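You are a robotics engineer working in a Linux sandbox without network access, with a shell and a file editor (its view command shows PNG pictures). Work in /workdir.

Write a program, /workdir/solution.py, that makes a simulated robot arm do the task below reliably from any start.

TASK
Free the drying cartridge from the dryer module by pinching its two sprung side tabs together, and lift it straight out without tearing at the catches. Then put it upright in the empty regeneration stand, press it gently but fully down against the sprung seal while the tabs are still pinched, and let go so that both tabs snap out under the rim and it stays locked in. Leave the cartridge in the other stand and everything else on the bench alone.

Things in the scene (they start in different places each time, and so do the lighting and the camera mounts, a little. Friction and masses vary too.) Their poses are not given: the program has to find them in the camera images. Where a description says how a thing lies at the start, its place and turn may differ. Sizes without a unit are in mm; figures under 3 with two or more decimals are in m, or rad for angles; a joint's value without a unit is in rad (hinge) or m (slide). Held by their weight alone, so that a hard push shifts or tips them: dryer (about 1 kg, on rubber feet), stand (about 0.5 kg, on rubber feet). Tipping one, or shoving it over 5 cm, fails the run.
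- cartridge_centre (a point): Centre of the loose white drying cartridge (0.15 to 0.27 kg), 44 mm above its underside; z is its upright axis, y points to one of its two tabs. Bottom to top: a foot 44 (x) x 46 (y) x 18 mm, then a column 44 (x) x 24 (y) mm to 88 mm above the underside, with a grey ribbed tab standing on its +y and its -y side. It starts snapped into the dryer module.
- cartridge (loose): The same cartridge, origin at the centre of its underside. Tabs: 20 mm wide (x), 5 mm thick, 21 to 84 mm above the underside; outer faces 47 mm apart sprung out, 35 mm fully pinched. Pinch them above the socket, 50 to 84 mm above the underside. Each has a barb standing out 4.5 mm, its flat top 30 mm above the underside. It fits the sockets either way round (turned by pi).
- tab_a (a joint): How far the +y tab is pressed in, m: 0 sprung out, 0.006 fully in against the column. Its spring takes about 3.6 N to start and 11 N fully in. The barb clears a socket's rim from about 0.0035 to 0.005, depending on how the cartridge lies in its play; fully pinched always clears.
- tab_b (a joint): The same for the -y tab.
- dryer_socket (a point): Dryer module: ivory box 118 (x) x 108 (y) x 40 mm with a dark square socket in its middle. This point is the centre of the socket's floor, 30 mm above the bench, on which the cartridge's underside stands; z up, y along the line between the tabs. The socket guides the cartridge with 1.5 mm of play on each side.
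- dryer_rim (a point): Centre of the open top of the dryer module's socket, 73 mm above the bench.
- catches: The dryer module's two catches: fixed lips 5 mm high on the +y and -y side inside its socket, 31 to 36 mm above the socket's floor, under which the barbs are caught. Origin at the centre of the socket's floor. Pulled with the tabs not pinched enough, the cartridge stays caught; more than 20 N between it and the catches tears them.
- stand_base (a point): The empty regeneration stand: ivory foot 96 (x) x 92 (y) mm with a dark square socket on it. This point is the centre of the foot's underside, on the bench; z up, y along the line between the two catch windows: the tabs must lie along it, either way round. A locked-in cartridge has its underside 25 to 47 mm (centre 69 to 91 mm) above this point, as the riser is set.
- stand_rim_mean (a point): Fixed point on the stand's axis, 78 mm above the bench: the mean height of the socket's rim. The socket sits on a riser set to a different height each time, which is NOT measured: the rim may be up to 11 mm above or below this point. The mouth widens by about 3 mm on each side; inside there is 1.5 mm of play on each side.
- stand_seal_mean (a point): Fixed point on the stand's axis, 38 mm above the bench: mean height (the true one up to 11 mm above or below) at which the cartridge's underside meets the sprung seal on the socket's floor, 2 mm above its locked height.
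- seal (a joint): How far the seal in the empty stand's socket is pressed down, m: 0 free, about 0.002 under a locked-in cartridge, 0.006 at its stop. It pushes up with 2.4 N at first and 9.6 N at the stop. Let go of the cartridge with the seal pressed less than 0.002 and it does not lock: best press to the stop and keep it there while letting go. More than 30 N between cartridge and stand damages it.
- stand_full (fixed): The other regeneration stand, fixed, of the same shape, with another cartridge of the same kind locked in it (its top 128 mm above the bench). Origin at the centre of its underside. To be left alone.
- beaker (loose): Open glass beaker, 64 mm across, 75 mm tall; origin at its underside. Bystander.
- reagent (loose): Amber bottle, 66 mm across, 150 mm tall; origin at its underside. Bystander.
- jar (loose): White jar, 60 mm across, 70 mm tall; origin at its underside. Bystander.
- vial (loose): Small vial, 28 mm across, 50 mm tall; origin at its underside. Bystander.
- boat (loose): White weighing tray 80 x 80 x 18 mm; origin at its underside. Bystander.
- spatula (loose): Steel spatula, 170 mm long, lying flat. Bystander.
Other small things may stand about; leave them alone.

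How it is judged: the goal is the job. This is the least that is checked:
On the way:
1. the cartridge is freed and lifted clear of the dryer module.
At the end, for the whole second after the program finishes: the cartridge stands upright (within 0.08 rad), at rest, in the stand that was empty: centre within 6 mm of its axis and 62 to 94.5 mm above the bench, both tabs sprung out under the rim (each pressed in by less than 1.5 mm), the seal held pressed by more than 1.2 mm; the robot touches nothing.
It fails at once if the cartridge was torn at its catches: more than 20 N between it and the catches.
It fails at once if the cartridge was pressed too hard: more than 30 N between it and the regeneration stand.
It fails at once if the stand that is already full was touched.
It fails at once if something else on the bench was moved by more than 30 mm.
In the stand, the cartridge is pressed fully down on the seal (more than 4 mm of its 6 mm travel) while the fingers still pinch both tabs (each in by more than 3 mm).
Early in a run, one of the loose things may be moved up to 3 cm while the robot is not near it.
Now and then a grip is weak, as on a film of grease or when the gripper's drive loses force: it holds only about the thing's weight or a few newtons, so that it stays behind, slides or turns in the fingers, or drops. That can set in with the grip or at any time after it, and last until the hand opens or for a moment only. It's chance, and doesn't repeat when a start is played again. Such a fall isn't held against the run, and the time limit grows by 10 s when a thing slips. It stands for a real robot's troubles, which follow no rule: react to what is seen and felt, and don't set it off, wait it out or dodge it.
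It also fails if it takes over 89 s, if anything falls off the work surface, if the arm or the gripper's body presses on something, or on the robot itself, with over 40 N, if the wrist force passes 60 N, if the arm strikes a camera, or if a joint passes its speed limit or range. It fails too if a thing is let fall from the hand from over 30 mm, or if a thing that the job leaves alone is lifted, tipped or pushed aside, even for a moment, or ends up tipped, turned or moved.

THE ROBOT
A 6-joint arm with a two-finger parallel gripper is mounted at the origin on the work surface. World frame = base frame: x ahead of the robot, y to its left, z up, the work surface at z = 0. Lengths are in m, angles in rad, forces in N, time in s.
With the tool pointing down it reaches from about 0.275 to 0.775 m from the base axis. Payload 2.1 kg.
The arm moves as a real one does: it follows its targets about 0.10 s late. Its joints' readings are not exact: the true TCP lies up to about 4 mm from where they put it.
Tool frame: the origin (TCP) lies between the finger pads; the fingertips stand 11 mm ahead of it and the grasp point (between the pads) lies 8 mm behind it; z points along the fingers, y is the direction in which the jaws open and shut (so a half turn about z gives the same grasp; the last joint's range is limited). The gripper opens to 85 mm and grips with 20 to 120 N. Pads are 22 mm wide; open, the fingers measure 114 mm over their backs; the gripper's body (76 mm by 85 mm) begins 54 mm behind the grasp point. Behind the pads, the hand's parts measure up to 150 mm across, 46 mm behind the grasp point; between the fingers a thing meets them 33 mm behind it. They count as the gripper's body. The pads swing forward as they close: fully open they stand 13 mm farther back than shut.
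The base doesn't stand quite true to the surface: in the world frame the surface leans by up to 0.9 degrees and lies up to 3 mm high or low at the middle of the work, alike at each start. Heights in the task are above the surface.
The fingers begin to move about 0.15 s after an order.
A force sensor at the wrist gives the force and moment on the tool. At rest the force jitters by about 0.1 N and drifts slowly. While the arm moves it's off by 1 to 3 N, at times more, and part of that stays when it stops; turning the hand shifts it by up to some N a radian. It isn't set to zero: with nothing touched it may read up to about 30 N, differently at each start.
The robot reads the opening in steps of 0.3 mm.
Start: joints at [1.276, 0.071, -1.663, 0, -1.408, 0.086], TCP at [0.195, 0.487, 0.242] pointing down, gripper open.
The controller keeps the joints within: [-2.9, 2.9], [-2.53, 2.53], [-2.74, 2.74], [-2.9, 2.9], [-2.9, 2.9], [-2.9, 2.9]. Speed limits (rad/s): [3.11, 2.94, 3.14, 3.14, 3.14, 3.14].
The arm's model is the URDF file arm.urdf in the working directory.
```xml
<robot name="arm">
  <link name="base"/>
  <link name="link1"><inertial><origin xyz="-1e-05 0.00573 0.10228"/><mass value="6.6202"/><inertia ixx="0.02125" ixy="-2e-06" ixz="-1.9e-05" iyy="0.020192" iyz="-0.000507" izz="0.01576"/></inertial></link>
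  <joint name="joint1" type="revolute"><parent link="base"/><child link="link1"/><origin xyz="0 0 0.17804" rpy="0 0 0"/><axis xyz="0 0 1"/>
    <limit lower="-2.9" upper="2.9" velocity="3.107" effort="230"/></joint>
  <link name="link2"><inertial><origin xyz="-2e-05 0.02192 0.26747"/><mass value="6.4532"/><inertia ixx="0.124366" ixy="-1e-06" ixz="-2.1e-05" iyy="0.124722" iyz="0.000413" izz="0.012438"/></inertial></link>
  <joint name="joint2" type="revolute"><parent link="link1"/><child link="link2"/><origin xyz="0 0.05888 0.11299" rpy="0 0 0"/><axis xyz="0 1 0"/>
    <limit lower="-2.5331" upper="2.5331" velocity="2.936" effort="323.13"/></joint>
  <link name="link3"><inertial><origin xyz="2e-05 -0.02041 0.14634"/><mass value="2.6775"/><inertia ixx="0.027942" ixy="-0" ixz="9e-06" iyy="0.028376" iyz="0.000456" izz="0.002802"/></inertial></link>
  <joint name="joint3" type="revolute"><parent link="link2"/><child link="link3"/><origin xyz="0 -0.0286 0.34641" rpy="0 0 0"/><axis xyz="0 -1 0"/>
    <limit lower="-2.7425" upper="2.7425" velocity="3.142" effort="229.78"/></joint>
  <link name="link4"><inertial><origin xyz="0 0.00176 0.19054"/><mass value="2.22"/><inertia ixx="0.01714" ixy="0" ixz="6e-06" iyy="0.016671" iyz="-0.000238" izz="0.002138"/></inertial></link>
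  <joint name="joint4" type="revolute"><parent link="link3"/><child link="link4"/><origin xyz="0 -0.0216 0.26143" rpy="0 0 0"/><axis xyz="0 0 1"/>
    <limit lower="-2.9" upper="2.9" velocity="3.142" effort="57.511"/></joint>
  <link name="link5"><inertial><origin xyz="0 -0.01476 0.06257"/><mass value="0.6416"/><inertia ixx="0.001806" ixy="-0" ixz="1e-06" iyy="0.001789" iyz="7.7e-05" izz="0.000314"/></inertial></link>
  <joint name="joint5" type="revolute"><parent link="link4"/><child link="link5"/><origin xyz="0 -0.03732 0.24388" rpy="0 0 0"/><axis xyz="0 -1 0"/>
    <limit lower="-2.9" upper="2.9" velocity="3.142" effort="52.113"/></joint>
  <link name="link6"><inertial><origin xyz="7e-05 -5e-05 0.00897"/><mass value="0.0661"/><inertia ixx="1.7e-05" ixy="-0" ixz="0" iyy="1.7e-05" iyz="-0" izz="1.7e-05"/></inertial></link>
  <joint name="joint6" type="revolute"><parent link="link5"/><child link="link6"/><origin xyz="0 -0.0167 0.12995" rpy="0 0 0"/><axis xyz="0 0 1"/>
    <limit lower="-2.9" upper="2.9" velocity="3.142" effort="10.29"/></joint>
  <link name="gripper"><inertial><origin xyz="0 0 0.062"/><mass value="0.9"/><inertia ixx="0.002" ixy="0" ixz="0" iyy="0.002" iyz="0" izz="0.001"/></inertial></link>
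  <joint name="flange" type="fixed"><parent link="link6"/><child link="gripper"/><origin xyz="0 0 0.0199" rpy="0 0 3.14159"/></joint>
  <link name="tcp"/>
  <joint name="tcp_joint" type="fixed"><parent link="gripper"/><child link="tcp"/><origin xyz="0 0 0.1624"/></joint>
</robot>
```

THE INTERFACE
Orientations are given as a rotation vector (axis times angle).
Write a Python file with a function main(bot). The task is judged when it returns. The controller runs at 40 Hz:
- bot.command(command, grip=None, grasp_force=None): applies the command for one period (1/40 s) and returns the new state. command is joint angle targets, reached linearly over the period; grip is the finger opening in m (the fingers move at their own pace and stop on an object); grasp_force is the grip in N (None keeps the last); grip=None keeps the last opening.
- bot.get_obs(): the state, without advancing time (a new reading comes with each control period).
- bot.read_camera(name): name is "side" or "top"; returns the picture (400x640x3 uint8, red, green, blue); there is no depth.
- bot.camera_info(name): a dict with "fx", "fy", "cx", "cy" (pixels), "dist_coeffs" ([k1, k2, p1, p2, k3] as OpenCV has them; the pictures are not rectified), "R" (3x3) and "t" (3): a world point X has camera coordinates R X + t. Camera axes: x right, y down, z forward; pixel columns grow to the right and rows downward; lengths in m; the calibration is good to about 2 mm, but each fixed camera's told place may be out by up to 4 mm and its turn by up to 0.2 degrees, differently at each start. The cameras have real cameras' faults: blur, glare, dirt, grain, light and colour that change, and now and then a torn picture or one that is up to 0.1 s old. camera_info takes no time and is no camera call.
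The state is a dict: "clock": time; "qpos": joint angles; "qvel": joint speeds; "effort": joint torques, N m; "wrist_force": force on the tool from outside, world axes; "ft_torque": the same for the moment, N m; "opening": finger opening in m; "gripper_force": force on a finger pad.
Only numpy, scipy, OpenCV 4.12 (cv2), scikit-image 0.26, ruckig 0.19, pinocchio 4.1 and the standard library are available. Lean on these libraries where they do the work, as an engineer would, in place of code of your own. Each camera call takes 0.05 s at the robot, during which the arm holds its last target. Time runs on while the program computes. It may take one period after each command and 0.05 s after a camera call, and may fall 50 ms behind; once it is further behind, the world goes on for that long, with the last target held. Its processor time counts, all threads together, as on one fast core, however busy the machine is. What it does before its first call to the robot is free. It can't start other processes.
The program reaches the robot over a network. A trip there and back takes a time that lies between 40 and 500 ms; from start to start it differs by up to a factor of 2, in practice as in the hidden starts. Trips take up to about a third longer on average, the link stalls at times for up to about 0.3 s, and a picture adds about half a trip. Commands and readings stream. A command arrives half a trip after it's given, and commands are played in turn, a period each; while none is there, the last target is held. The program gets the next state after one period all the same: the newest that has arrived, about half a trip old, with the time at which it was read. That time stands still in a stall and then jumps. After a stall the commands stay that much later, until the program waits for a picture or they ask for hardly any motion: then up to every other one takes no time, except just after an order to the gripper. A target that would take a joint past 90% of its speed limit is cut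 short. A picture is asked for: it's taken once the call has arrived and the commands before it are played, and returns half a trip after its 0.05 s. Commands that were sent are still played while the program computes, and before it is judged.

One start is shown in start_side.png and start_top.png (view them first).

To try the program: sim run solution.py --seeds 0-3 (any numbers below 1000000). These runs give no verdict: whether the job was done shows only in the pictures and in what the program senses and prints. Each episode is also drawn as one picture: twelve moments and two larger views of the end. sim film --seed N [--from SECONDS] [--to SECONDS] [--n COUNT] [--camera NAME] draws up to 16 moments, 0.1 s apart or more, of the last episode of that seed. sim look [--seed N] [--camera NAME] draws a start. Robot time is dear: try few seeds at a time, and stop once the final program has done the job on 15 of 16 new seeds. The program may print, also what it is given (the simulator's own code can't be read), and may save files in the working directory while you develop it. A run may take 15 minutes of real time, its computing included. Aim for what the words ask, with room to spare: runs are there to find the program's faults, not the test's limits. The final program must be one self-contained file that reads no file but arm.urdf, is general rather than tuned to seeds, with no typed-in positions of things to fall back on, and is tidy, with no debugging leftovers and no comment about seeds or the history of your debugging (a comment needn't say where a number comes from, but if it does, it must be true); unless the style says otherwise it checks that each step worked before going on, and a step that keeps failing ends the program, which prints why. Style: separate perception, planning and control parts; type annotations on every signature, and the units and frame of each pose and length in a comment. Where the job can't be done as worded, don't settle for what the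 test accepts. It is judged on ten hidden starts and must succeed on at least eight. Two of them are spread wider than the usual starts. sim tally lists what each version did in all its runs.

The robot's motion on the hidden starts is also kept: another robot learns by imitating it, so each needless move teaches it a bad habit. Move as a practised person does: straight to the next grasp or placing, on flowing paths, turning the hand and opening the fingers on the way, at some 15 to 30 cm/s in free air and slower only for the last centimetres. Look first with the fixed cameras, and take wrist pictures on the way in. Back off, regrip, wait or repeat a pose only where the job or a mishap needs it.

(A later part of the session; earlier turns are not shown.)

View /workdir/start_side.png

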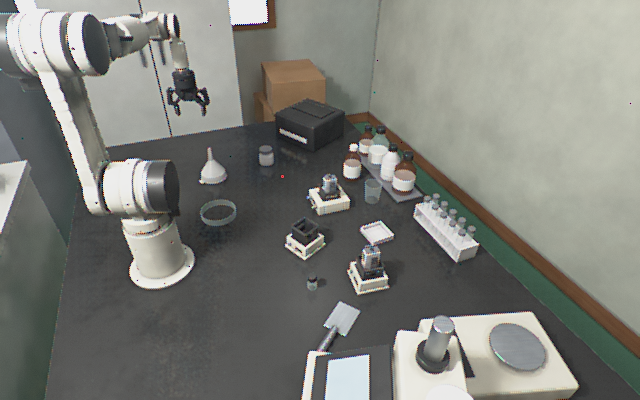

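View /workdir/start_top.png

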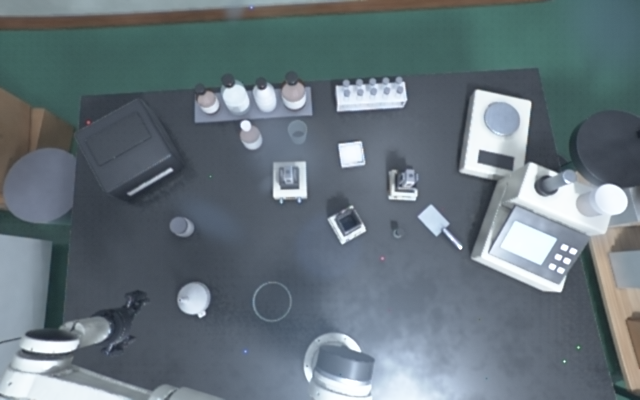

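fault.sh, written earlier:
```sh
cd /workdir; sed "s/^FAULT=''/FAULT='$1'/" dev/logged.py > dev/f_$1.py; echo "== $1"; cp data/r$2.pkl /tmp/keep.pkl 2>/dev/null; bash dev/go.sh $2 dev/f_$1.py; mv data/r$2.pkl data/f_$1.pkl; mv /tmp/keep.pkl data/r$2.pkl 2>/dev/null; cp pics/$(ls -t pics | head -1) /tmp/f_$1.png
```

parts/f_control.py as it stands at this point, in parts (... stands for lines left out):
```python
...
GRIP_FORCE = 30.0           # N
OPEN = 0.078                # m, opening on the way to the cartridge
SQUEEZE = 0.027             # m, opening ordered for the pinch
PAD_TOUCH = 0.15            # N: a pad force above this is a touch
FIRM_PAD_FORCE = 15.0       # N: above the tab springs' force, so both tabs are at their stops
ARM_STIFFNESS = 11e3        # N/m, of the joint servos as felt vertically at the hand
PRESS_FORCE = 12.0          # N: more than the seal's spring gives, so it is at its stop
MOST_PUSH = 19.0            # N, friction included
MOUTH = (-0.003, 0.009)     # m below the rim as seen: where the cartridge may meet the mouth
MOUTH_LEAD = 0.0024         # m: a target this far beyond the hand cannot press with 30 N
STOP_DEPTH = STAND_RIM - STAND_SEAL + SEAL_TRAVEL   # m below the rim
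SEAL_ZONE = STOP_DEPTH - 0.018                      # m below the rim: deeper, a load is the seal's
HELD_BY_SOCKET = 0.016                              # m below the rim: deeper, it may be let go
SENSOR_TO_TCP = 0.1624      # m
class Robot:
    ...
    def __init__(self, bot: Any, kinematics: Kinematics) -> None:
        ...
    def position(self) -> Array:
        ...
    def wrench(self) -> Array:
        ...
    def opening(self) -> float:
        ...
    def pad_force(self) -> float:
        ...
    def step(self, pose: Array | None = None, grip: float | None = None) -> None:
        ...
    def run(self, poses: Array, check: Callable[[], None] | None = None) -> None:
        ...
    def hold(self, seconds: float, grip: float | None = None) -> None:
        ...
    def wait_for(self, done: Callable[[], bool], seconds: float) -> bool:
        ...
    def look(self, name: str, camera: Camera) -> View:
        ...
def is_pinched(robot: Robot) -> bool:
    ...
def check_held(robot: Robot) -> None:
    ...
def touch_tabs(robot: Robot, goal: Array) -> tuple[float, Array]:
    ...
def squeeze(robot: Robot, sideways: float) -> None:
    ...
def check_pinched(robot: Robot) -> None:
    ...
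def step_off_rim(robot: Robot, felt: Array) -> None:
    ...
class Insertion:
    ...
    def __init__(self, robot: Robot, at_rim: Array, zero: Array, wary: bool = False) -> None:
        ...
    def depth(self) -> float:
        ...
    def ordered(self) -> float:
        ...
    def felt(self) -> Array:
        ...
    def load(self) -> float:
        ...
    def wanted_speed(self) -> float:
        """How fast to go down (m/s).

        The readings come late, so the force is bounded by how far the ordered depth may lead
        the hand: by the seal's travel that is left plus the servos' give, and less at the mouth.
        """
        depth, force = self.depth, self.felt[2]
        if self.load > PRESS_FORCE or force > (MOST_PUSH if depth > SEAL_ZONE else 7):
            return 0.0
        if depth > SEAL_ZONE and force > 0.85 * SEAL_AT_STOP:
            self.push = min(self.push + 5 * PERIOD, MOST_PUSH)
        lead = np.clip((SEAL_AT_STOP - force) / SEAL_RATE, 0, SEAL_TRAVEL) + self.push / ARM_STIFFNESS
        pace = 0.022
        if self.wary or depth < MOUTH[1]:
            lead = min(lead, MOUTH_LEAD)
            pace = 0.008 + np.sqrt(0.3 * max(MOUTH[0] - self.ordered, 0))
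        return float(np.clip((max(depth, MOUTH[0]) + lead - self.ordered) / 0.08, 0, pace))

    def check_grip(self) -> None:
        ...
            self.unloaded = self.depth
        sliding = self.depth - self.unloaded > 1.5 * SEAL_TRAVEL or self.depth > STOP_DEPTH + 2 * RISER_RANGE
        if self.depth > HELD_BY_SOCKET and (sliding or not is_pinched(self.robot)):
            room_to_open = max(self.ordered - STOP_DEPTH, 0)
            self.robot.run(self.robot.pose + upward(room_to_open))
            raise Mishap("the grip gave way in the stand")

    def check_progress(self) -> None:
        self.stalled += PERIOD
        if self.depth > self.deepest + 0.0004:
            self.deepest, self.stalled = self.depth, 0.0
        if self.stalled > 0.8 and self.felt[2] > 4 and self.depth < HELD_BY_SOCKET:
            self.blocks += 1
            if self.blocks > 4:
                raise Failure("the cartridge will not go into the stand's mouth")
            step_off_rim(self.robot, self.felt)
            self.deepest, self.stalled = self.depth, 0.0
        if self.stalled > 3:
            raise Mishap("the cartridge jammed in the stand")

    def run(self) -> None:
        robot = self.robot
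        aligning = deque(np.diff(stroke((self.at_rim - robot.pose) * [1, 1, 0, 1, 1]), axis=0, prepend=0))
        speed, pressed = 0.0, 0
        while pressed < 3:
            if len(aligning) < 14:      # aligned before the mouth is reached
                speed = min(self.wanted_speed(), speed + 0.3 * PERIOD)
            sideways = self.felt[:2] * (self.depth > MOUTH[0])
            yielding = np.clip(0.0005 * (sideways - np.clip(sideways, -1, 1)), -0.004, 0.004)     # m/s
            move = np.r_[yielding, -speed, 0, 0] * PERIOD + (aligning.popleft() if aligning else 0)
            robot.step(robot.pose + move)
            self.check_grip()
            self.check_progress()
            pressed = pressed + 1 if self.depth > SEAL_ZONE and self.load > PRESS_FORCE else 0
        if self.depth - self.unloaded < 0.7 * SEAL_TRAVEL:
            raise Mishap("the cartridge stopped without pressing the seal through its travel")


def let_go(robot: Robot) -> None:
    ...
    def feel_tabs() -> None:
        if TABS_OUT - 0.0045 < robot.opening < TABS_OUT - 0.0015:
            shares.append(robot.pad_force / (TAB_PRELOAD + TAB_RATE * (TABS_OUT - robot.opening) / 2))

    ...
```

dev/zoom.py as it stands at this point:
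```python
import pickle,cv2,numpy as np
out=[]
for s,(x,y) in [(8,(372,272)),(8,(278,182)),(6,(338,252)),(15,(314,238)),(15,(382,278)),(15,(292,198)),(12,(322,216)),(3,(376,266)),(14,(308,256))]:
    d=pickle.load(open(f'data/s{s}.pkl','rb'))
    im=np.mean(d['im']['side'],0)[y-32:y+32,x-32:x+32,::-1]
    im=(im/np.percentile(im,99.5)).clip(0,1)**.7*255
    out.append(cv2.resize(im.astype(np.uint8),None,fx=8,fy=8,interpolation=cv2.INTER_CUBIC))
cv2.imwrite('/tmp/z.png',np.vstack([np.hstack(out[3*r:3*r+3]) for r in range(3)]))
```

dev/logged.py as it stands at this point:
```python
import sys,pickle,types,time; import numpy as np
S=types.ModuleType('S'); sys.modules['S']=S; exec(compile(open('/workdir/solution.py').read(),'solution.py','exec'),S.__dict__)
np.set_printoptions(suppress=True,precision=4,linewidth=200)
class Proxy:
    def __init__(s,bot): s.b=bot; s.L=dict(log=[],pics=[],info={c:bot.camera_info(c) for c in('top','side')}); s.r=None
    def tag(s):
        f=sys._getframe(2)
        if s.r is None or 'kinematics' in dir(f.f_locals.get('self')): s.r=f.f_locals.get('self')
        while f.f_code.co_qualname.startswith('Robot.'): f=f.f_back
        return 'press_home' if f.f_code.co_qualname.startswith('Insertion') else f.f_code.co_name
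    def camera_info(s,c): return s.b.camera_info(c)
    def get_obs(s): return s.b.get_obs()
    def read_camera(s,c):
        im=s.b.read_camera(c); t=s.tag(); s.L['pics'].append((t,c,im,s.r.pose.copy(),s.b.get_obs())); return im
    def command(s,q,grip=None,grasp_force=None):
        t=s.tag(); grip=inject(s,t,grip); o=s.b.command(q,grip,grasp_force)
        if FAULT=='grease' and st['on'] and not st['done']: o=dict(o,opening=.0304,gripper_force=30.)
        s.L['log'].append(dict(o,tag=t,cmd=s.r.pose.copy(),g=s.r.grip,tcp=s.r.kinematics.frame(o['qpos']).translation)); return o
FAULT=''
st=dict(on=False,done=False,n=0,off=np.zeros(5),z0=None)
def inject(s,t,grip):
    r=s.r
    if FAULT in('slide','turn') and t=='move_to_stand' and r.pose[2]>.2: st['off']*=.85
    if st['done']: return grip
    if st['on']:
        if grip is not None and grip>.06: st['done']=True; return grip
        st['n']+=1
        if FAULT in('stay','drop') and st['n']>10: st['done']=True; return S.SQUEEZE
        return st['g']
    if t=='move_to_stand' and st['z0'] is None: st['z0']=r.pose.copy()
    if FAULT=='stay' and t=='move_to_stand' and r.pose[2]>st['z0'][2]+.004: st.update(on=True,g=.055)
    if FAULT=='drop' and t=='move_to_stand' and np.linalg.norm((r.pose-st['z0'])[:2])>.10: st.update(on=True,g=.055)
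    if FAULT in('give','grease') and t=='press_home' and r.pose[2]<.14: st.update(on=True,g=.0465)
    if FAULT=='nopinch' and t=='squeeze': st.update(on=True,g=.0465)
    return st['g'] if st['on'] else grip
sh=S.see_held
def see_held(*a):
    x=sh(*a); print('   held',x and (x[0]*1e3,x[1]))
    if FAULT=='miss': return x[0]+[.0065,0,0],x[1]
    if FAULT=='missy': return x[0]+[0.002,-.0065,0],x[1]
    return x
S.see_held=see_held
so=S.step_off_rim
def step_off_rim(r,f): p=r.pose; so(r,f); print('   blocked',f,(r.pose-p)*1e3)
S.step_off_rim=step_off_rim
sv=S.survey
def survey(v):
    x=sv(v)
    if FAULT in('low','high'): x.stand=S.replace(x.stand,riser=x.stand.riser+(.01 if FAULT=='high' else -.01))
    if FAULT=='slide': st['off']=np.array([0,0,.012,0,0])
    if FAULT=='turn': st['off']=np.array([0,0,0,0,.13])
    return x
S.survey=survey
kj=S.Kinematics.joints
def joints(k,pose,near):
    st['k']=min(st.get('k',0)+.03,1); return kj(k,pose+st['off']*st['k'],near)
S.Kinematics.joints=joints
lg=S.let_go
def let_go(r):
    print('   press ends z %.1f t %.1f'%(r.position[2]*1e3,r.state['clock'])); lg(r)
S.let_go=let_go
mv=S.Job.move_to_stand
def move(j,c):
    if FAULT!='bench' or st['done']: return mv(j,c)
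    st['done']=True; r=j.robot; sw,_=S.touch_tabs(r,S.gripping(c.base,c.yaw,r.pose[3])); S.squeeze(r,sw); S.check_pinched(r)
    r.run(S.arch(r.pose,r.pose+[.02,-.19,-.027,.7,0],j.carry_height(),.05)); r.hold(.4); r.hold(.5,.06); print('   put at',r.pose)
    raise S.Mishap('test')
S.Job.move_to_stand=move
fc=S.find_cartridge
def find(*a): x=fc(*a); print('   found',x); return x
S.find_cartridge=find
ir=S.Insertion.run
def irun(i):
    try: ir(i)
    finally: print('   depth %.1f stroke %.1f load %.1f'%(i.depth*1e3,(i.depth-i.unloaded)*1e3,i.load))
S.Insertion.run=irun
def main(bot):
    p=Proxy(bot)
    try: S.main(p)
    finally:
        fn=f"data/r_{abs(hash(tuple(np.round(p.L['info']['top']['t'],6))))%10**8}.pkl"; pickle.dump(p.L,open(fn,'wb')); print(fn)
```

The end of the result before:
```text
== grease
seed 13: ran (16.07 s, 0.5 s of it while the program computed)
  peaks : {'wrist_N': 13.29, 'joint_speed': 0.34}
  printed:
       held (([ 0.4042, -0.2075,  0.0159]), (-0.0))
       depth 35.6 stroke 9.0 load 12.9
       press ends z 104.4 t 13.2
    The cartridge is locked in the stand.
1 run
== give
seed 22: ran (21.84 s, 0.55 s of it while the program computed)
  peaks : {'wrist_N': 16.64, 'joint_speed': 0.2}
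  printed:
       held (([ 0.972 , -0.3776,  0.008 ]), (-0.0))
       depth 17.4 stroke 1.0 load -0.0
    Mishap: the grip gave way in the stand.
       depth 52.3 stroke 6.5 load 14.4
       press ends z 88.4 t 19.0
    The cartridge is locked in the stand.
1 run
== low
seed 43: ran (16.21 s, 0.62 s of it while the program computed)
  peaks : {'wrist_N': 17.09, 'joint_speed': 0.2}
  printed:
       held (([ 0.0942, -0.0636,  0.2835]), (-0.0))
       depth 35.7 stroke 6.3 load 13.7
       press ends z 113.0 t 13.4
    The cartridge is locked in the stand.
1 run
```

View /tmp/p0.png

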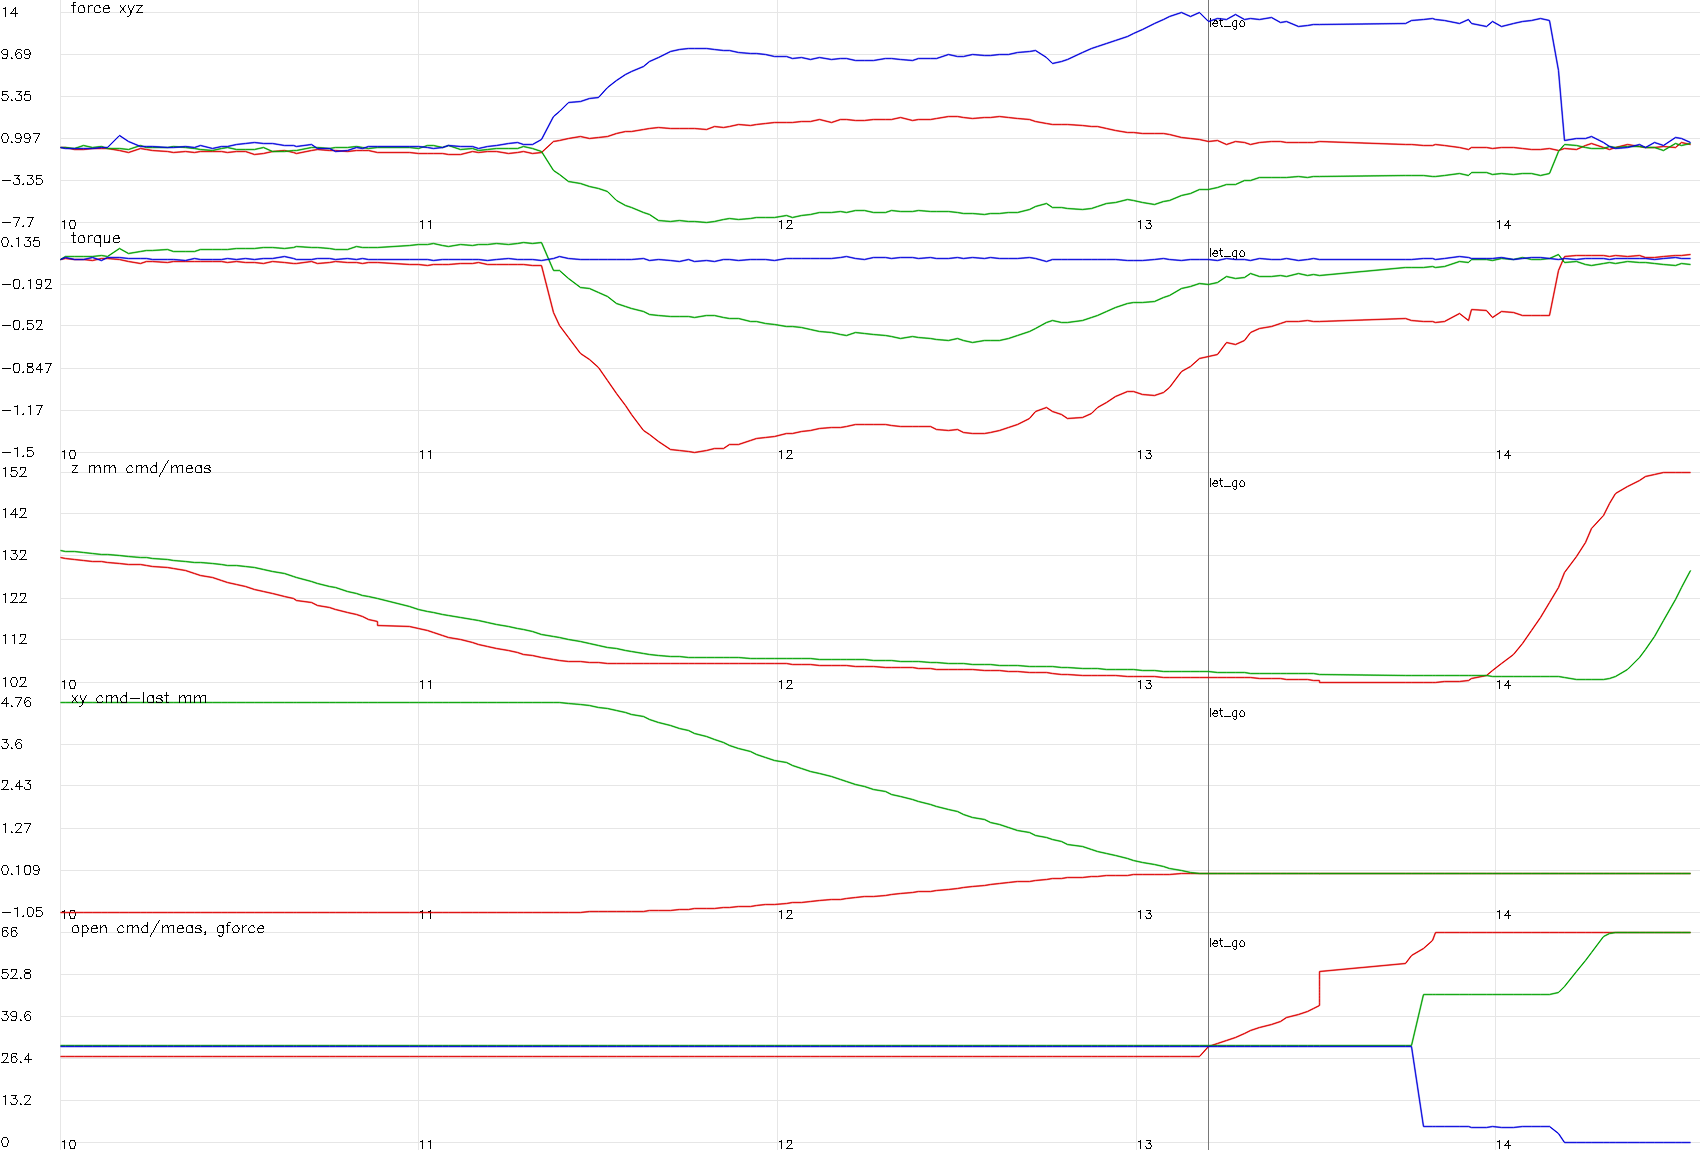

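```bash
cd /workdir; python3 - <<'E'
def sub(f,a,b,n=1):
    s=open(f).read(); assert a in s,(f,a); open(f,'w').write(s.replace(a,b,n))
F='parts/f_control.py'
sub(F,'''through its travel")
''','''through its travel")
        if self.depth < STOP_DEPTH - 0.007 and not self.wary:
            raise Mishap("the cartridge stopped higher than the pictures showed the seal to be")
''')
sub(F,"TABS_OUT - 0.0045 <","TABS_OUT - 0.006 <")
E
bash dev/fault.sh grease 13;  python3 dev/plot.py data/f_grease.pkl /tmp/p0.png 10 40; python3 -c "
import cv2
a=cv2.imread('/tmp/f_grease.png')[675+200:675+320,600+270:600+420]; cv2.imwrite('/tmp/z.png',cv2.resize(a,None,fx=5,fy=5,interpolation=cv2.INTER_CUBIC))"
```

View /tmp/p0.png

View /tmp/z.png

```text
== grease
seed 13: ran (32.12 s, 0.66 s of it while the program computed)
  peaks : {'wrist_N': 25.42, 'joint_speed': 0.34}
  printed:
       held (([ 0.4432, -0.2275,  0.1189]), (-0.0))
       depth 35.4 stroke 9.2 load 11.2
    Mishap: the grip gave way in the stand.
       depth 30.0 stroke 0.7 load 12.2
    Mishap: the cartridge stopped without pressing the seal through its travel.
       depth 33.8 stroke 1.0 load 16.1
    Mishap: the cartridge stopped without pressing the seal through its travel.
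       depth 34.3 stroke 0.8 load 14.0
    Mishap: the cartridge stopped without pressing the seal through its travel.
       depth 34.4 stroke 0.7 load 13.8
    Gave up: the cartridge stopped without pressing the seal through its travel, at the last of 5 tries.
1 run
```

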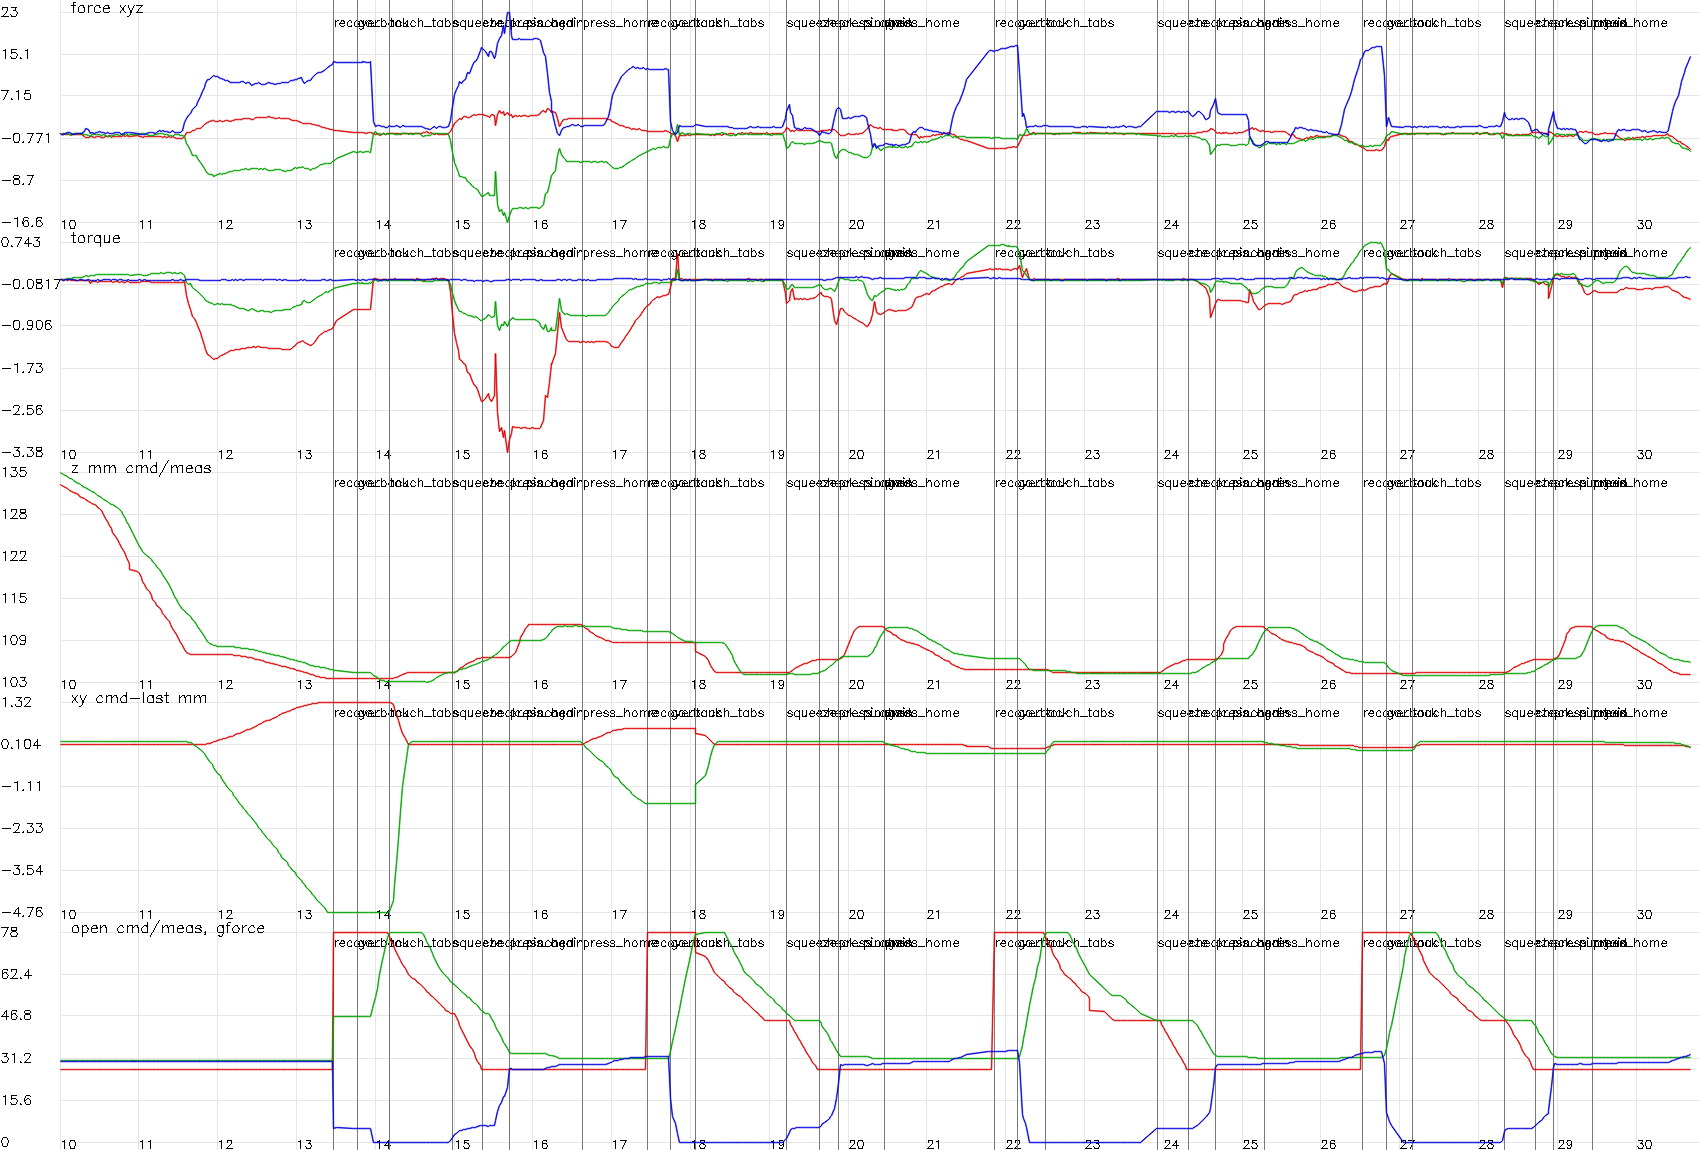

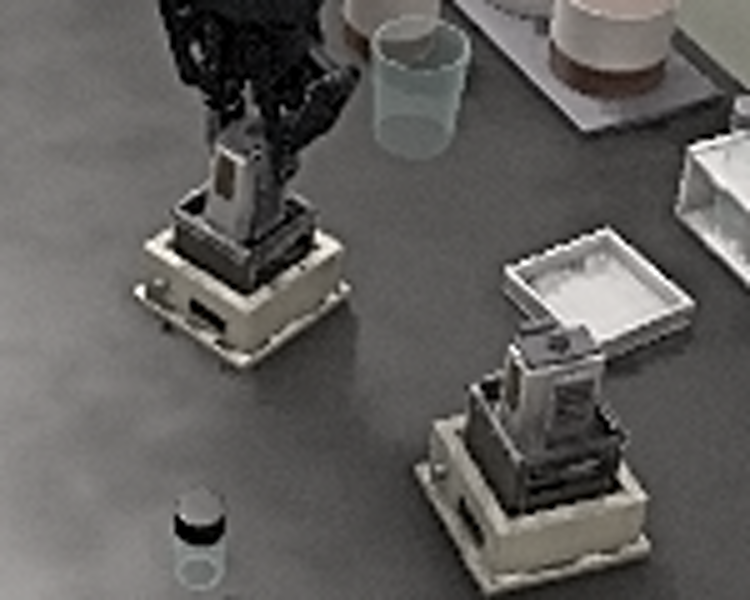

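```bash
cd /workdir; python3 - <<'E'
def sub(f,a,b,n=1):
    s=open(f).read(); assert a in s,(f,a); open(f,'w').write(s.replace(a,b,n))
def between(f,a,b,new):
    s=open(f).read(); i=s.index(a); j=s.index(b,i) if b else len(s); open(f,'w').write(s[:i]+new+s[j:])
F='parts/f_control.py'
sub(F,"def step_off_rim","def step_off_edge")
sub(F,"        if self.wary or depth < MOUTH[1]:","        rubbing = depth < SEAL_ZONE and np.linalg.norm(self.felt[:2]) > 1.5\n        if self.wary or rubbing or depth < MOUTH[1]:")
sub(F,"and less at the mouth.","and less where the\n        cartridge may catch on an edge.")
between(F,"    def check_progress","def let_go",'''    def is_stalled(self) -> bool:
        """Whether the cartridge has stopped short of the seal, against something."""
        self.stalled += PERIOD
        if self.depth > self.deepest + 0.0004:
            self.deepest, self.stalled = self.depth, 0.0
        if self.stalled > 3:
            self.give_up()
        return self.stalled > 0.8 and self.felt[2] > 4 and self.depth < SEAL_ZONE

    def step_aside(self) -> None:
        self.blocks += 1
        if self.blocks > 4:
            self.give_up()
        step_off_edge(self.robot, self.felt)
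        self.deepest = self.unloaded = self.depth
        self.stalled, self.push = 0.0, PRESS_FORCE + 1

    def give_up(self) -> None:
        if self.depth < HELD_BY_SOCKET:
            raise Failure("the cartridge will not go into the stand's mouth")
        raise Mishap("the cartridge jammed in the stand")

    def run(self) -> None:
        """Returns once the seal's spring has been felt through its travel and then its stop."""
        robot = self.robot
        aligning = deque(np.diff(stroke((self.at_rim - robot.pose) * [1, 1, 0, 1, 1]), axis=0, prepend=0))
        speed, pressed = 0.0, 0
        while True:
            if len(aligning) < 14:      # aligned before the mouth is reached
                speed = min(self.wanted_speed(), speed + 0.3 * PERIOD)
            sideways = self.felt[:2] * (self.depth > MOUTH[0])
            yielding = np.clip(0.0005 * (sideways - np.clip(sideways, -1, 1)), -0.004, 0.004)     # m/s
            move = np.r_[yielding, -speed, 0, 0] * PERIOD + (aligning.popleft() if aligning else 0)
            robot.step(robot.pose + move)
            self.check_grip()
            pressed = pressed + 1 if self.depth > SEAL_ZONE and self.load > PRESS_FORCE else 0
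            if pressed >= 3 and self.depth - self.unloaded > 0.7 * SEAL_TRAVEL:
                break
            if pressed >= 3 or self.is_stalled():
                self.step_aside()
                speed, pressed = 0.0, 0
        if self.depth < STOP_DEPTH - 0.007 and not self.wary:
            raise Mishap("the cartridge stopped higher than the pictures showed the seal to be")


''')
E
sed -i 's/step_off_rim/step_off_edge/g' dev/logged.py; bash dev/fault.sh grease 13; bash dev/fault.sh miss 24;  python3 -c "
import cv2
a=cv2.imread('/tmp/f_grease.png')[675+200:675+320,600+270:600+420]; cv2.imwrite('/tmp/z.png',cv2.resize(a,None,fx=5,fy=5,interpolation=cv2.INTER_CUBIC))"
```

View /tmp/z.png

```text
== grease
seed 13: ran (24.07 s, 0.49 s of it while the program computed)
  peaks : {'wrist_N': 25.58, 'joint_speed': 0.34}
  printed:
       held (([ 0.3861, -0.1982,  0.096 ]), (-0.0))
       depth 35.4 stroke 9.2 load 11.1
    Mishap: the grip gave way in the stand.
       blocked [ 0.7966 -3.8928 13.1276 -0.6258 -0.1021  0.0163] [ 0.8596 -2.8742  3.7404  0.      0.    ]
       depth 45.1 stroke 6.6 load 13.5
       press ends z 95.3 t 21.0
    The cartridge is locked in the stand.
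1 run
== miss
seed 24: ran (19.67 s, 0.68 s of it while the program computed)
  peaks : {'wrist_N': 14.19, 'joint_speed': 0.18}
  printed:
       held (([ 2.5925, -2.3062,  0.7991]), (-0.0))
       blocked [ 0.639   1.3969 15.4815  0.4216  0.1049 -0.0316] [ 2.7958 -1.0878  3.7417  0.      0.    ]
       depth 43.6 stroke 6.1 load 12.4
       press ends z 99.1 t 16.8
    The cartridge is locked in the stand.
1 run
```

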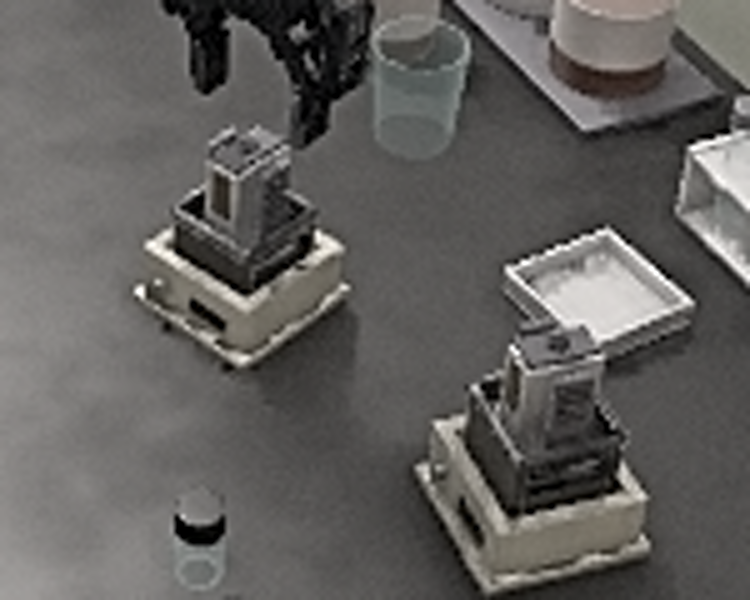

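```bash
cd /workdir; sed -n '/^class Comparison/,/^    def run(self, poses/p' solution.py; awk 'length>110{print FILENAME": "FNR}' solution.py; wc -l solution.py; python3 - <<'E'
import ast,re
src=open('/workdir/solution.py').read(); t=ast.parse(src)
for n in ast.walk(t):
    if isinstance(n,ast.FunctionDef):
        if n.returns is None or any(a.annotation is None and a.arg!='self' for a in n.args.args): print('unannotated',n.name)
names=[n.name for n in ast.walk(t) if isinstance(n,(ast.FunctionDef,ast.ClassDef))]+re.findall(r'^([A-Z_]+) =',src,re.M)
print('unused',[n for n in names if len(re.findall(r'\b'+n+r'\b',src))<2])
E
```

```text
class Comparison:
    """A shape laid over a picture, with each surface given the brightness that suits best."""

    def __init__(self, view: View, window: Window, shape: Shape) -> None:
        self.window = window
        cover = window.coverage(shape)
        self.mask = cv2.dilate((cover[..., 0] < 0.9).astype(np.uint8), np.ones((5, 5))) > 0
        visible = np.flatnonzero(cover.any((0, 1)))
        seen = band_pass(window.cut(view.grey), PICTURE_BLUR)[self.mask].astype(float)
        self.basis = band_pass(np.ascontiguousarray(cover[..., visible]), MODEL_BLUR)[self.mask].astype(float)
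        pattern = shape.lighting()
        to_pattern = np.linalg.pinv(pattern[visible])
        self.tie = SHADE_TIE * (np.eye(len(visible)) - pattern[visible] @ to_pattern)
        self.weights = np.ones(len(seen))
        for _ in range(3):
            shades = self.best_shades(seen)
            self.residual = seen - self.basis @ shades
            self.noise = 1.5 * np.median(np.abs(self.residual)) + 1e-3
            self.weights = 1 / (1 + (self.residual / (2.5 * self.noise)) ** 2)
        self.shades = pattern @ to_pattern @ shades
        self.shades[visible] = shades
        misfit = self.residual @ self.residual + shades @ self.tie @ shades
        self.quality = float(1 - misfit / (len(seen) * seen.var() + 1e-9))    # 1 is perfect

    def best_shades(self, values: Array) -> Array:
        weighted = self.basis.T * self.weights
        return np.linalg.solve(weighted @ self.basis + self.tie, weighted @ values)

    def change(self, before: Shape, after: Shape) -> Array:
        """How the compared pixels change between two shapes, beyond what brightness explains."""
        difference = self.window.draw(after, self.shades) - self.window.draw(before, self.shades)
        values = band_pass(difference, MODEL_BLUR)[self.mask].astype(float)
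        return values - self.basis @ self.best_shades(values)


def quality_of(view: View, shape: Shape) -> float:
    """The share of the picture's edges around a shape that the shape explains."""
    return Comparison(view, Window(view.camera, shape, 6), shape).quality


def fit(view: View, build: Callable[[Array], Shape], start: Array, steps: Array,
        rounds: int = 6) -> tuple[Array, float]:
    """Gauss-Newton fit of build's parameters; returns them and the fit's quality.

    A step is a change that moves edges by some tenths of a pixel; 0 keeps a parameter fixed.
    """
    values = np.array(start, float)
    probes = np.diag(steps)[np.flatnonzero(steps)]
    window = Window(view.camera, build(values), 7)
    for _ in range(rounds):
        comparison = Comparison(view, window, build(values))
        slopes = np.array([comparison.change(build(values - p), build(values + p)) / 2 for p in probes])
        weighted = slopes * comparison.weights / comparison.noise ** 2
        update = np.linalg.solve(weighted @ slopes.T + 0.05 * np.eye(len(probes)),
                                 weighted @ comparison.residual)
        values += np.clip(1.3 * update, -3, 3) @ probes
        if np.abs(update).max() < 0.12:
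            break
    return values, comparison.quality


# ======================================================================================
# Perception: the scene
# ======================================================================================

GOOD_FIT = 0.35                 # least quality of a fit that is believed
CAMERA_TURN_SIGMA = 0.002       # rad
CAMERA_SHIFT_SIGMA = 0.0025     # m
PIXEL_SIGMA = {"top": 0.15, "side": 0.3}
MOVED = 0.003                   # m: a thing seen this far from its last place has been moved
RIGID = {"dryer": DRYER, "full stand": FULL_STAND, "cartridge": CARTRIDGE}


@dataclass(frozen=True)
class Thing:
    """Something upright: the middle of its underside (m, world), its yaw (rad) and, for the
    empty stand, how far the riser is above its mean (m)."""
    kind: str
    base: Array
    yaw: float
    riser: float = 0.0

    def shape(self) -> Shape:
        own = empty_stand(self.riser) if self.kind == "empty stand" else RIGID[self.kind]
        return own.placed(self.base, turn(self.yaw))

    def changed(self, by: Sequence[float]) -> Thing:
        """The thing moved by (x, y) in m, turned by by[2] rad, its riser raised by by[3] m."""
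        return Thing(self.kind, self.base + [by[0], by[1], 0], self.yaw + by[2], self.riser + by[3])

    def distance(self, other: Thing) -> float:
        """Level distance (m)."""
        return float(np.linalg.norm((self.base - other.base)[:2]))


@dataclass
class Scene:
    """The cameras, corrected to agree with each other, and the things as they see them."""
    cameras: dict[str, Camera]
    dryer: Thing
    stand: Thing
    full_stand: Thing
    first_top: View

    def dryer_floor(self) -> Array:
        """The middle of the floor of the dryer's socket (m, world)."""
        return self.dryer.base + DRYER_FLOOR * UP

    def stand_rim(self) -> Array:
        """The middle of the empty stand's rim (m, world)."""
        return self.stand.base + (STAND_RIM + self.stand.riser) * UP

    def stand_seal(self) -> Array:
        """The middle of the empty stand's seal when it is free (m, world)."""
        return self.stand.base + (STAND_SEAL + self.stand.riser) * UP


def refine(view: View, thing: Thing, reach: int, with_riser: bool = False) -> tuple[Thing, float]:
    """The thing as one view shows it within reach px of where it is expected, and the quality."""
    if reach:
        thing = replace(thing, base=thing.base + search(view, thing.shape(), reach)[1])
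    steps = np.array([MM, MM, 0.02, 2 * MM * with_riser])
    change, quality = fit(view, lambda by: thing.changed(by).shape(), np.zeros(4), steps)
    return thing.changed(change), quality


def candidates(top: View, kind: str, yaws: Array, count: int) -> list[tuple[float, Thing]]:
    """The best few places for a kind of thing within the arm's reach, with their scores."""
    found = []
    for x, y, yaw in itertools.product((0.35, 0.51, 0.67), np.arange(-0.4, 0.41, 0.16), yaws):
        guess = Thing(kind, np.array([x, y, 0.0]), yaw)
        score, move = search(top, guess.shape(), 31)
        found.append((score, replace(guess, base=guess.base + move)))
    best: list[tuple[float, Thing]] = []
    for score, thing in sorted(found, key=lambda pair: -pair[0]):
        if len(best) < count and all(thing.distance(other) > 0.04 for _, other in best):
            best.append((score, thing))
    return best


def detect(top: View) -> list[Thing]:
    """Rough poses of the dryer, the empty and the full stand: the best choice with no overlap."""
    yaws = np.radians(np.arange(-36, 45, 18))       # they look much alike every quarter turn
    options = [candidates(top, kind, yaws, 4) for kind in ("dryer", "empty stand", "full stand")]
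    choices = [choice for choice in itertools.product(*options)
               if all(a.distance(b) > 0.09 for (_, a), (_, b) in itertools.combinations(choice, 2))]
    best = max(choices, key=lambda choice: sum(score for score, _ in choice), default=())
    return [thing for _, thing in best]


def measure(views: dict[str, View], rough: Thing) -> dict[str, tuple[Thing, float]]:
    """A thing's pose and fit quality in each view, its quarter turn and riser settled."""
    top, side = views["top"], views["side"]
    above, _ = refine(top, rough, 0)
    aside = replace(refine(side, above, 9)[0], yaw=above.yaw)

    def misfit(angle: float, riser: float) -> float:
        facing_robot = 0.2 * np.cos(above.yaw + angle)      # only decides a near tie
        return sum(np.log(1 - quality_of(view, thing.changed((0, 0, angle, riser)).shape()))
                   for view, thing in ((top, above), (side, aside))) - facing_robot

    risers = np.linspace(-RISER_RANGE, RISER_RANGE, 9) if rough.kind == "empty stand" else [0.0]
    best = (0, 0, *min(itertools.product(np.arange(-1, 3) * np.pi / 2, risers), key=lambda p: misfit(*p)))
    from_side = refine(side, aside.changed(best), 0, with_riser=rough.kind == "empty stand")
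    from_top = refine(top, replace(above.changed(best), riser=from_side[0].riser), 0)
    return {"top": from_top, "side": from_side}


def adjust(cameras: dict[str, Camera], seen: list[dict[str, tuple[Thing, float]]]
           ) -> tuple[dict[str, Camera], list[Thing], float]:
    """The likeliest cameras and things given both views, and the chi-square that is left."""
    names, eye_level = list(cameras), 0.04 * UP
    pixels = {n: cameras[n].project(np.array([s[n][0].base for s in seen]) + eye_level) for n in names}
    trust = {n: np.array([[1.0 if s[n][1] > GOOD_FIT else 0.02] for s in seen]) for n in names}
    rough = np.array([s["top"][0].base[:2] for s in seen])
    sigmas = np.r_[np.tile(np.repeat([CAMERA_TURN_SIGMA, CAMERA_SHIFT_SIGMA], 3), 2), 0.003, 0.01, 0.01]

    def unpack(x: Array) -> tuple[dict[str, Camera], Array]:
        errors, places = x[:15] * sigmas, rough + x[15:].reshape(-1, 2) * MM
        bench = errors[12] + (places - rough.mean(0)) @ errors[13:]     # a height and two slopes
        return ({n: cameras[n].corrected(errors[6 * k:6 * k + 6]) for k, n in enumerate(names)},
                np.c_[places, bench])

    def residuals(x: Array) -> Array:
        true, bases = unpack(x)
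        return np.concatenate([x[:15]] + [
            ((true[n].project(bases + eye_level) - pixels[n]) * trust[n] / PIXEL_SIGMA[n]).ravel()
            for n in names])

    result = least_squares(residuals, np.zeros(15 + rough.size), method="lm", ftol=1e-4)
    true, bases = unpack(result.x)
    return true, [replace(s["top"][0], base=base) for s, base in zip(seen, bases)], 2 * result.cost


def survey(views: dict[str, View]) -> Scene | None:
    """The scene in a picture from each camera, or None if they are unclear or disagree."""
    seen = [measure(views, rough) for rough in detect(views["top"])]
    if not seen or any(quality < GOOD_FIT for s in seen[:2] for _, quality in s.values()):
        return None
    cameras, things, chi_square = adjust({name: view.camera for name, view in views.items()}, seen)
    if chi_square > 60:
        return None
    return Scene(cameras, *things, replace(views["top"], camera=cameras["top"]))


def follow(view: View, thing: Thing) -> Thing | None:
    """The thing where it stands now, or None if the picture does not show it."""
    now, quality = refine(view, thing, 15)
    if quality < GOOD_FIT:
        return None
    return now if now.distance(thing) > MOVED else thing


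def see_held(side: View, stand: Thing, underside: Array, yaw: float) -> tuple[Array, float] | None:
    """How far the held cartridge is from where it should be (m, world), and its pitch (rad).

    The camera does not see depth: being low in the picture is put down to a slide in the
    fingers. A turn or a long slide is believed only if it fits clearly better than none.
    """
    sight = (underside - side.camera.centre) / np.linalg.norm(underside - side.camera.centre)
    across = np.cross(sight, UP) / np.linalg.norm(np.cross(sight, UP))
    axes = np.array([across, UP])
    facing = nearest_half_turn(yaw, np.arctan2(-sight[0], sight[1]))
    backdrop = stand.shape()

    def build(x: Array) -> Shape:
        cartridge = PINCHED.placed(underside + x[:2] @ axes, turn(facing, x[2]))
        finger = NEAR_FINGER.placed(underside + GRIP_HEIGHT * UP + x[3:] @ axes, turn(facing))
        return backdrop.behind(cartridge).behind(finger)

    x, quality = fit(side, build, np.zeros(5), np.array([MM, MM, 0, MM, MM]))
    slipped = max((fit(side, build, np.array([0, -slide, 0, 0, 0]), np.array([MM, MM, 0.02, MM, MM]))
                   for slide in (0, 0.009, 0.018)), key=lambda result: result[1])
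    if 1 - slipped[1] < 0.88 * (1 - quality):
        x, quality = slipped
    aside, up, pitch = x[:3]
    if quality < GOOD_FIT or abs(aside) > 0.015:
        return None
    trust_up = 1.0 if up < -0.003 else 0.3      # a small rise or fall is mostly the fit's scatter
    return aside * across + trust_up * up * UP, pitch * np.cos(facing - yaw)


def is_filled(top: View, rim: Array) -> bool:
    """Whether the socket with its rim's middle at a place (m, world) is not a dark hole."""
    around = cv2.getRectSubPix(top.grey, (31, 31), top.camera.project(rim).tolist())
    dark, bright = np.percentile(around, (2, 98))
    return bool(np.mean(around[12:19, 12:19]) > dark + 0.35 * (bright - dark))


def find_cartridge(views: dict[str, View], scene: Scene) -> tuple[str, Thing] | None:
    """Where a lost cartridge stands upright: in the "dryer", in the "stand" or on the "bench"."""
    top, side = views["top"], views["side"]
    for _, rough in candidates(top, "cartridge", np.radians(np.arange(-80, 90, 20)), 10):
        if min(rough.distance(t) for t in (scene.dryer, scene.stand, scene.full_stand)) > 0.07:
            thing, quality = refine(top, rough, 2)
            is_new = quality_of(scene.first_top, thing.shape()) < quality - 0.2
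            aside, side_quality = refine(side, thing, 2)
            if is_new and quality > 0.6 and side_quality > GOOD_FIT and aside.distance(thing) < 0.008:
                return "bench", thing
    if is_filled(top, scene.stand_rim()):
        return "stand", Thing("cartridge", scene.stand_seal(), scene.stand.yaw)
    if is_filled(top, scene.dryer.base + DRYER_RIM * UP):
        return "dryer", Thing("cartridge", scene.dryer_floor(), scene.dryer.yaw)
    return None


# ======================================================================================
# Planning
# ======================================================================================
# A hand pose is (x, y, z, yaw, pitch): the TCP in m, world, and the turn of the hand from
# pointing straight down, in rad. The jaws move along the y axis of turn(yaw, pitch).

PERIOD = 1 / 40             # s
FREE_SPEED = 0.28           # m/s
ACCELERATION = 0.9          # m/s^2
JERK = 5.0                  # m/s^3
TURN_ARM = 0.2              # m: a turn is paced like a move of a point this far from the axis
CARRY_HEIGHT = 0.165        # m, of the cartridge's underside above the bench
ABOVE_CARTRIDGE = 0.05      # m, of the open hand above its gripping place, clear of the top
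ABOVE_RIM = 0.028           # m, of the cartridge's underside above the stand's rim
POINTING_DOWN = np.diag([-1.0, 1.0, -1.0])


class Kinematics:
    """Joint angles (rad) to hand poses and back."""

    def __init__(self) -> None:
        self.model = pin.buildModelFromUrdf("arm.urdf")
        self.data = self.model.createData()
        self.tcp = self.model.getFrameId("tcp")

    def frame(self, joints: Array) -> pin.SE3:
        pin.framesForwardKinematics(self.model, self.data, joints)
        return self.data.oMf[self.tcp].copy()

    def pose(self, joints: Array) -> Array:
        frame = self.frame(joints)
        yaw, pitch, _ = Rotation.from_matrix(frame.rotation @ POINTING_DOWN).as_euler("ZYX")
        return np.r_[frame.translation, yaw, pitch]

    def joints(self, pose: Array, near: Array) -> Array:
        """The joint angles for a hand pose, found from nearby ones."""
        rotation, joints = turn(pose[3], pose[4]) @ POINTING_DOWN, near
        for _ in range(10):
            frame = self.frame(joints)
            error = np.r_[pose[:3] - frame.translation, pin.log3(rotation @ frame.rotation.T)]
            if np.linalg.norm(error) < 1e-6:
                break
            jacobian = pin.computeFrameJacobian(self.model, self.data, joints, self.tcp,
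                                                pin.LOCAL_WORLD_ALIGNED)
            joints = joints + np.linalg.solve(jacobian, error)
        if np.abs(joints - near).max() > 0.065 or np.any(np.abs(joints) > self.model.upperPositionLimit):
            raise Failure("the arm cannot reach where it has to go")
        return joints


def hand_yaw(tabs_yaw: float, place: Array, now: float) -> float:
    """The hand yaw (rad) across the tabs that needs least turning and keeps the wrist in range."""
    mid_range = np.arctan2(place[1], place[0]) - np.pi
    return nearest_half_turn(tabs_yaw, np.clip(now, mid_range - 0.9, mid_range + 0.9))


def gripping(underside: Array, yaw: float, now: float) -> Array:
    """The hand pose on the tabs of a cartridge (its underside in m, world; yaws in rad)."""
    return np.r_[underside + GRIP_HEIGHT * UP, hand_yaw(yaw, underside, now), 0.0]


def raised(pose: Array, height: float) -> Array:
    """The hand pose higher by height (m)."""
    return pose + [0, 0, height, 0, 0]


def stroke(change: Array) -> Array:
    """A straight jerk-limited move by a pose change: the part done after each period, (n, 5)."""
    length = max(np.linalg.norm(change[:3]), TURN_ARM * np.abs(change[3:]).max(), 1e-5)
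    request, path = ruckig.InputParameter(1), ruckig.Trajectory(1)
    request.current_position, request.target_position = [0.0], [length]
    request.max_velocity, request.max_acceleration, request.max_jerk = [FREE_SPEED], [ACCELERATION], [JERK]
    ruckig.Ruckig(1).calculate(request, path)
    times = np.minimum(np.arange(1, path.duration / PERIOD + 1) * PERIOD, path.duration)
    return np.outer([path.at_time(t)[0][0] / length for t in times], change)


def upward(height: float) -> Array:
    """A vertical stroke (m)."""
    return stroke(np.array([0, 0, height, 0, 0]))


def overlay(*parts: tuple[int, Array]) -> Array:
    """The sum of strokes, each begun after its number of periods."""
    count = max(begin + len(part) for begin, part in parts)
    return sum(np.pad(np.vstack([np.zeros((1, 5)), part]), ((begin, count - begin - len(part)), (0, 0)),
                      "edge")[1:] for begin, part in parts)


def straight(start: Array, goal: Array) -> Array:
    """Hand poses along the line from start to goal."""
    return start + stroke(goal - start)


def arch(start: Array, goal: Array, top: float, plumb: float) -> Array:
    """Hand poses from start up to the height top (m), across and down to goal, in one flow.

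    The hand rises by plumb (m) before it begins to move sideways and to turn.
    """
    top = max(top, start[2], goal[2])
    rise, fall = upward(top - start[2]), upward(goal[2] - top)
    across = stroke((goal - start) * [1, 1, 0, 1, 1])
    begin = int(np.sum(rise[:, 2] < plumb))
    return start + overlay((0, rise), (begin, across), (max(begin + len(across) + 4 - len(fall), 0), fall))


def pad_lag(opening: float) -> float:
    """How far (m) the pads stand back from their shut place at an opening (m)."""
    link, shut = 0.057, -0.103      # the fingers' link length (m) and the sine of its shut angle
    return link * (np.sqrt(1 - shut ** 2) - np.sqrt(1 - (shut + opening / 2 / link) ** 2))


# ======================================================================================
# Control
# ======================================================================================

GRIP_FORCE = 30.0           # N
OPEN = 0.078                # m, opening on the way to the cartridge
SQUEEZE = 0.027             # m, opening ordered for the pinch
PAD_TOUCH = 0.15            # N: a pad force above this is a touch
FIRM_PAD_FORCE = 15.0       # N: above the tab springs' force, so both tabs are at their stops
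ARM_STIFFNESS = 11e3        # N/m, of the joint servos as felt vertically at the hand
PRESS_FORCE = 12.0          # N: more than the seal's spring gives, so it is at its stop
MOST_PUSH = 19.0            # N, friction included
MOUTH = (-0.003, 0.009)     # m below the rim as seen: where the cartridge may meet the mouth
MOUTH_LEAD = 0.0024         # m: a target this far beyond the hand cannot press with 30 N
STOP_DEPTH = STAND_RIM - STAND_SEAL + SEAL_TRAVEL   # m below the rim
SEAL_ZONE = STOP_DEPTH - 0.018                      # m below the rim: deeper, a load is the seal's
HELD_BY_SOCKET = 0.016                              # m below the rim: deeper, it may be let go
SENSOR_TO_TCP = 0.1624      # m


class Robot:
    """The arm as a stream of hand poses, with its latest readings."""

    def __init__(self, bot: Any, kinematics: Kinematics) -> None:
        self.bot, self.kinematics = bot, kinematics
        self.state = bot.get_obs()
        self.joints = np.array(self.state["qpos"])
        self.pose = kinematics.pose(self.joints)        # the hand pose last ordered
        self.grip = float(self.state["opening"])        # the opening last ordered, m
        self.last_touch: Array | None = None            # the TCP when the pads last felt something

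    @property
    def position(self) -> Array:
        """The TCP (m, world) when the readings were taken."""
        return self.kinematics.frame(np.array(self.state["qpos"])).translation

    @property
    def wrench(self) -> Array:
        """Force (N) and moment (N m) on the tool, world axes, with the sensor's offset."""
        return np.r_[self.state["wrist_force"], self.state["ft_torque"]]

    @property
    def opening(self) -> float:
        return float(self.state["opening"])

    @property
    def pad_force(self) -> float:
        return float(self.state["gripper_force"])

    def step(self, pose: Array | None = None, grip: float | None = None) -> None:
        """Order a hand pose and an opening (m) for one period; None keeps the last."""
        if pose is not None:
            self.joints, self.pose = self.kinematics.joints(pose, self.joints), np.array(pose)
        if grip is not None:
            self.grip = grip
        self.state = self.bot.command(self.joints, grip, GRIP_FORCE)
        if self.pad_force > PAD_TOUCH:
            self.last_touch = self.position

    def run(self, poses: Array, check: Callable[[], None] | None = None) -> None:
1137 solution.py
unused ['main']
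```

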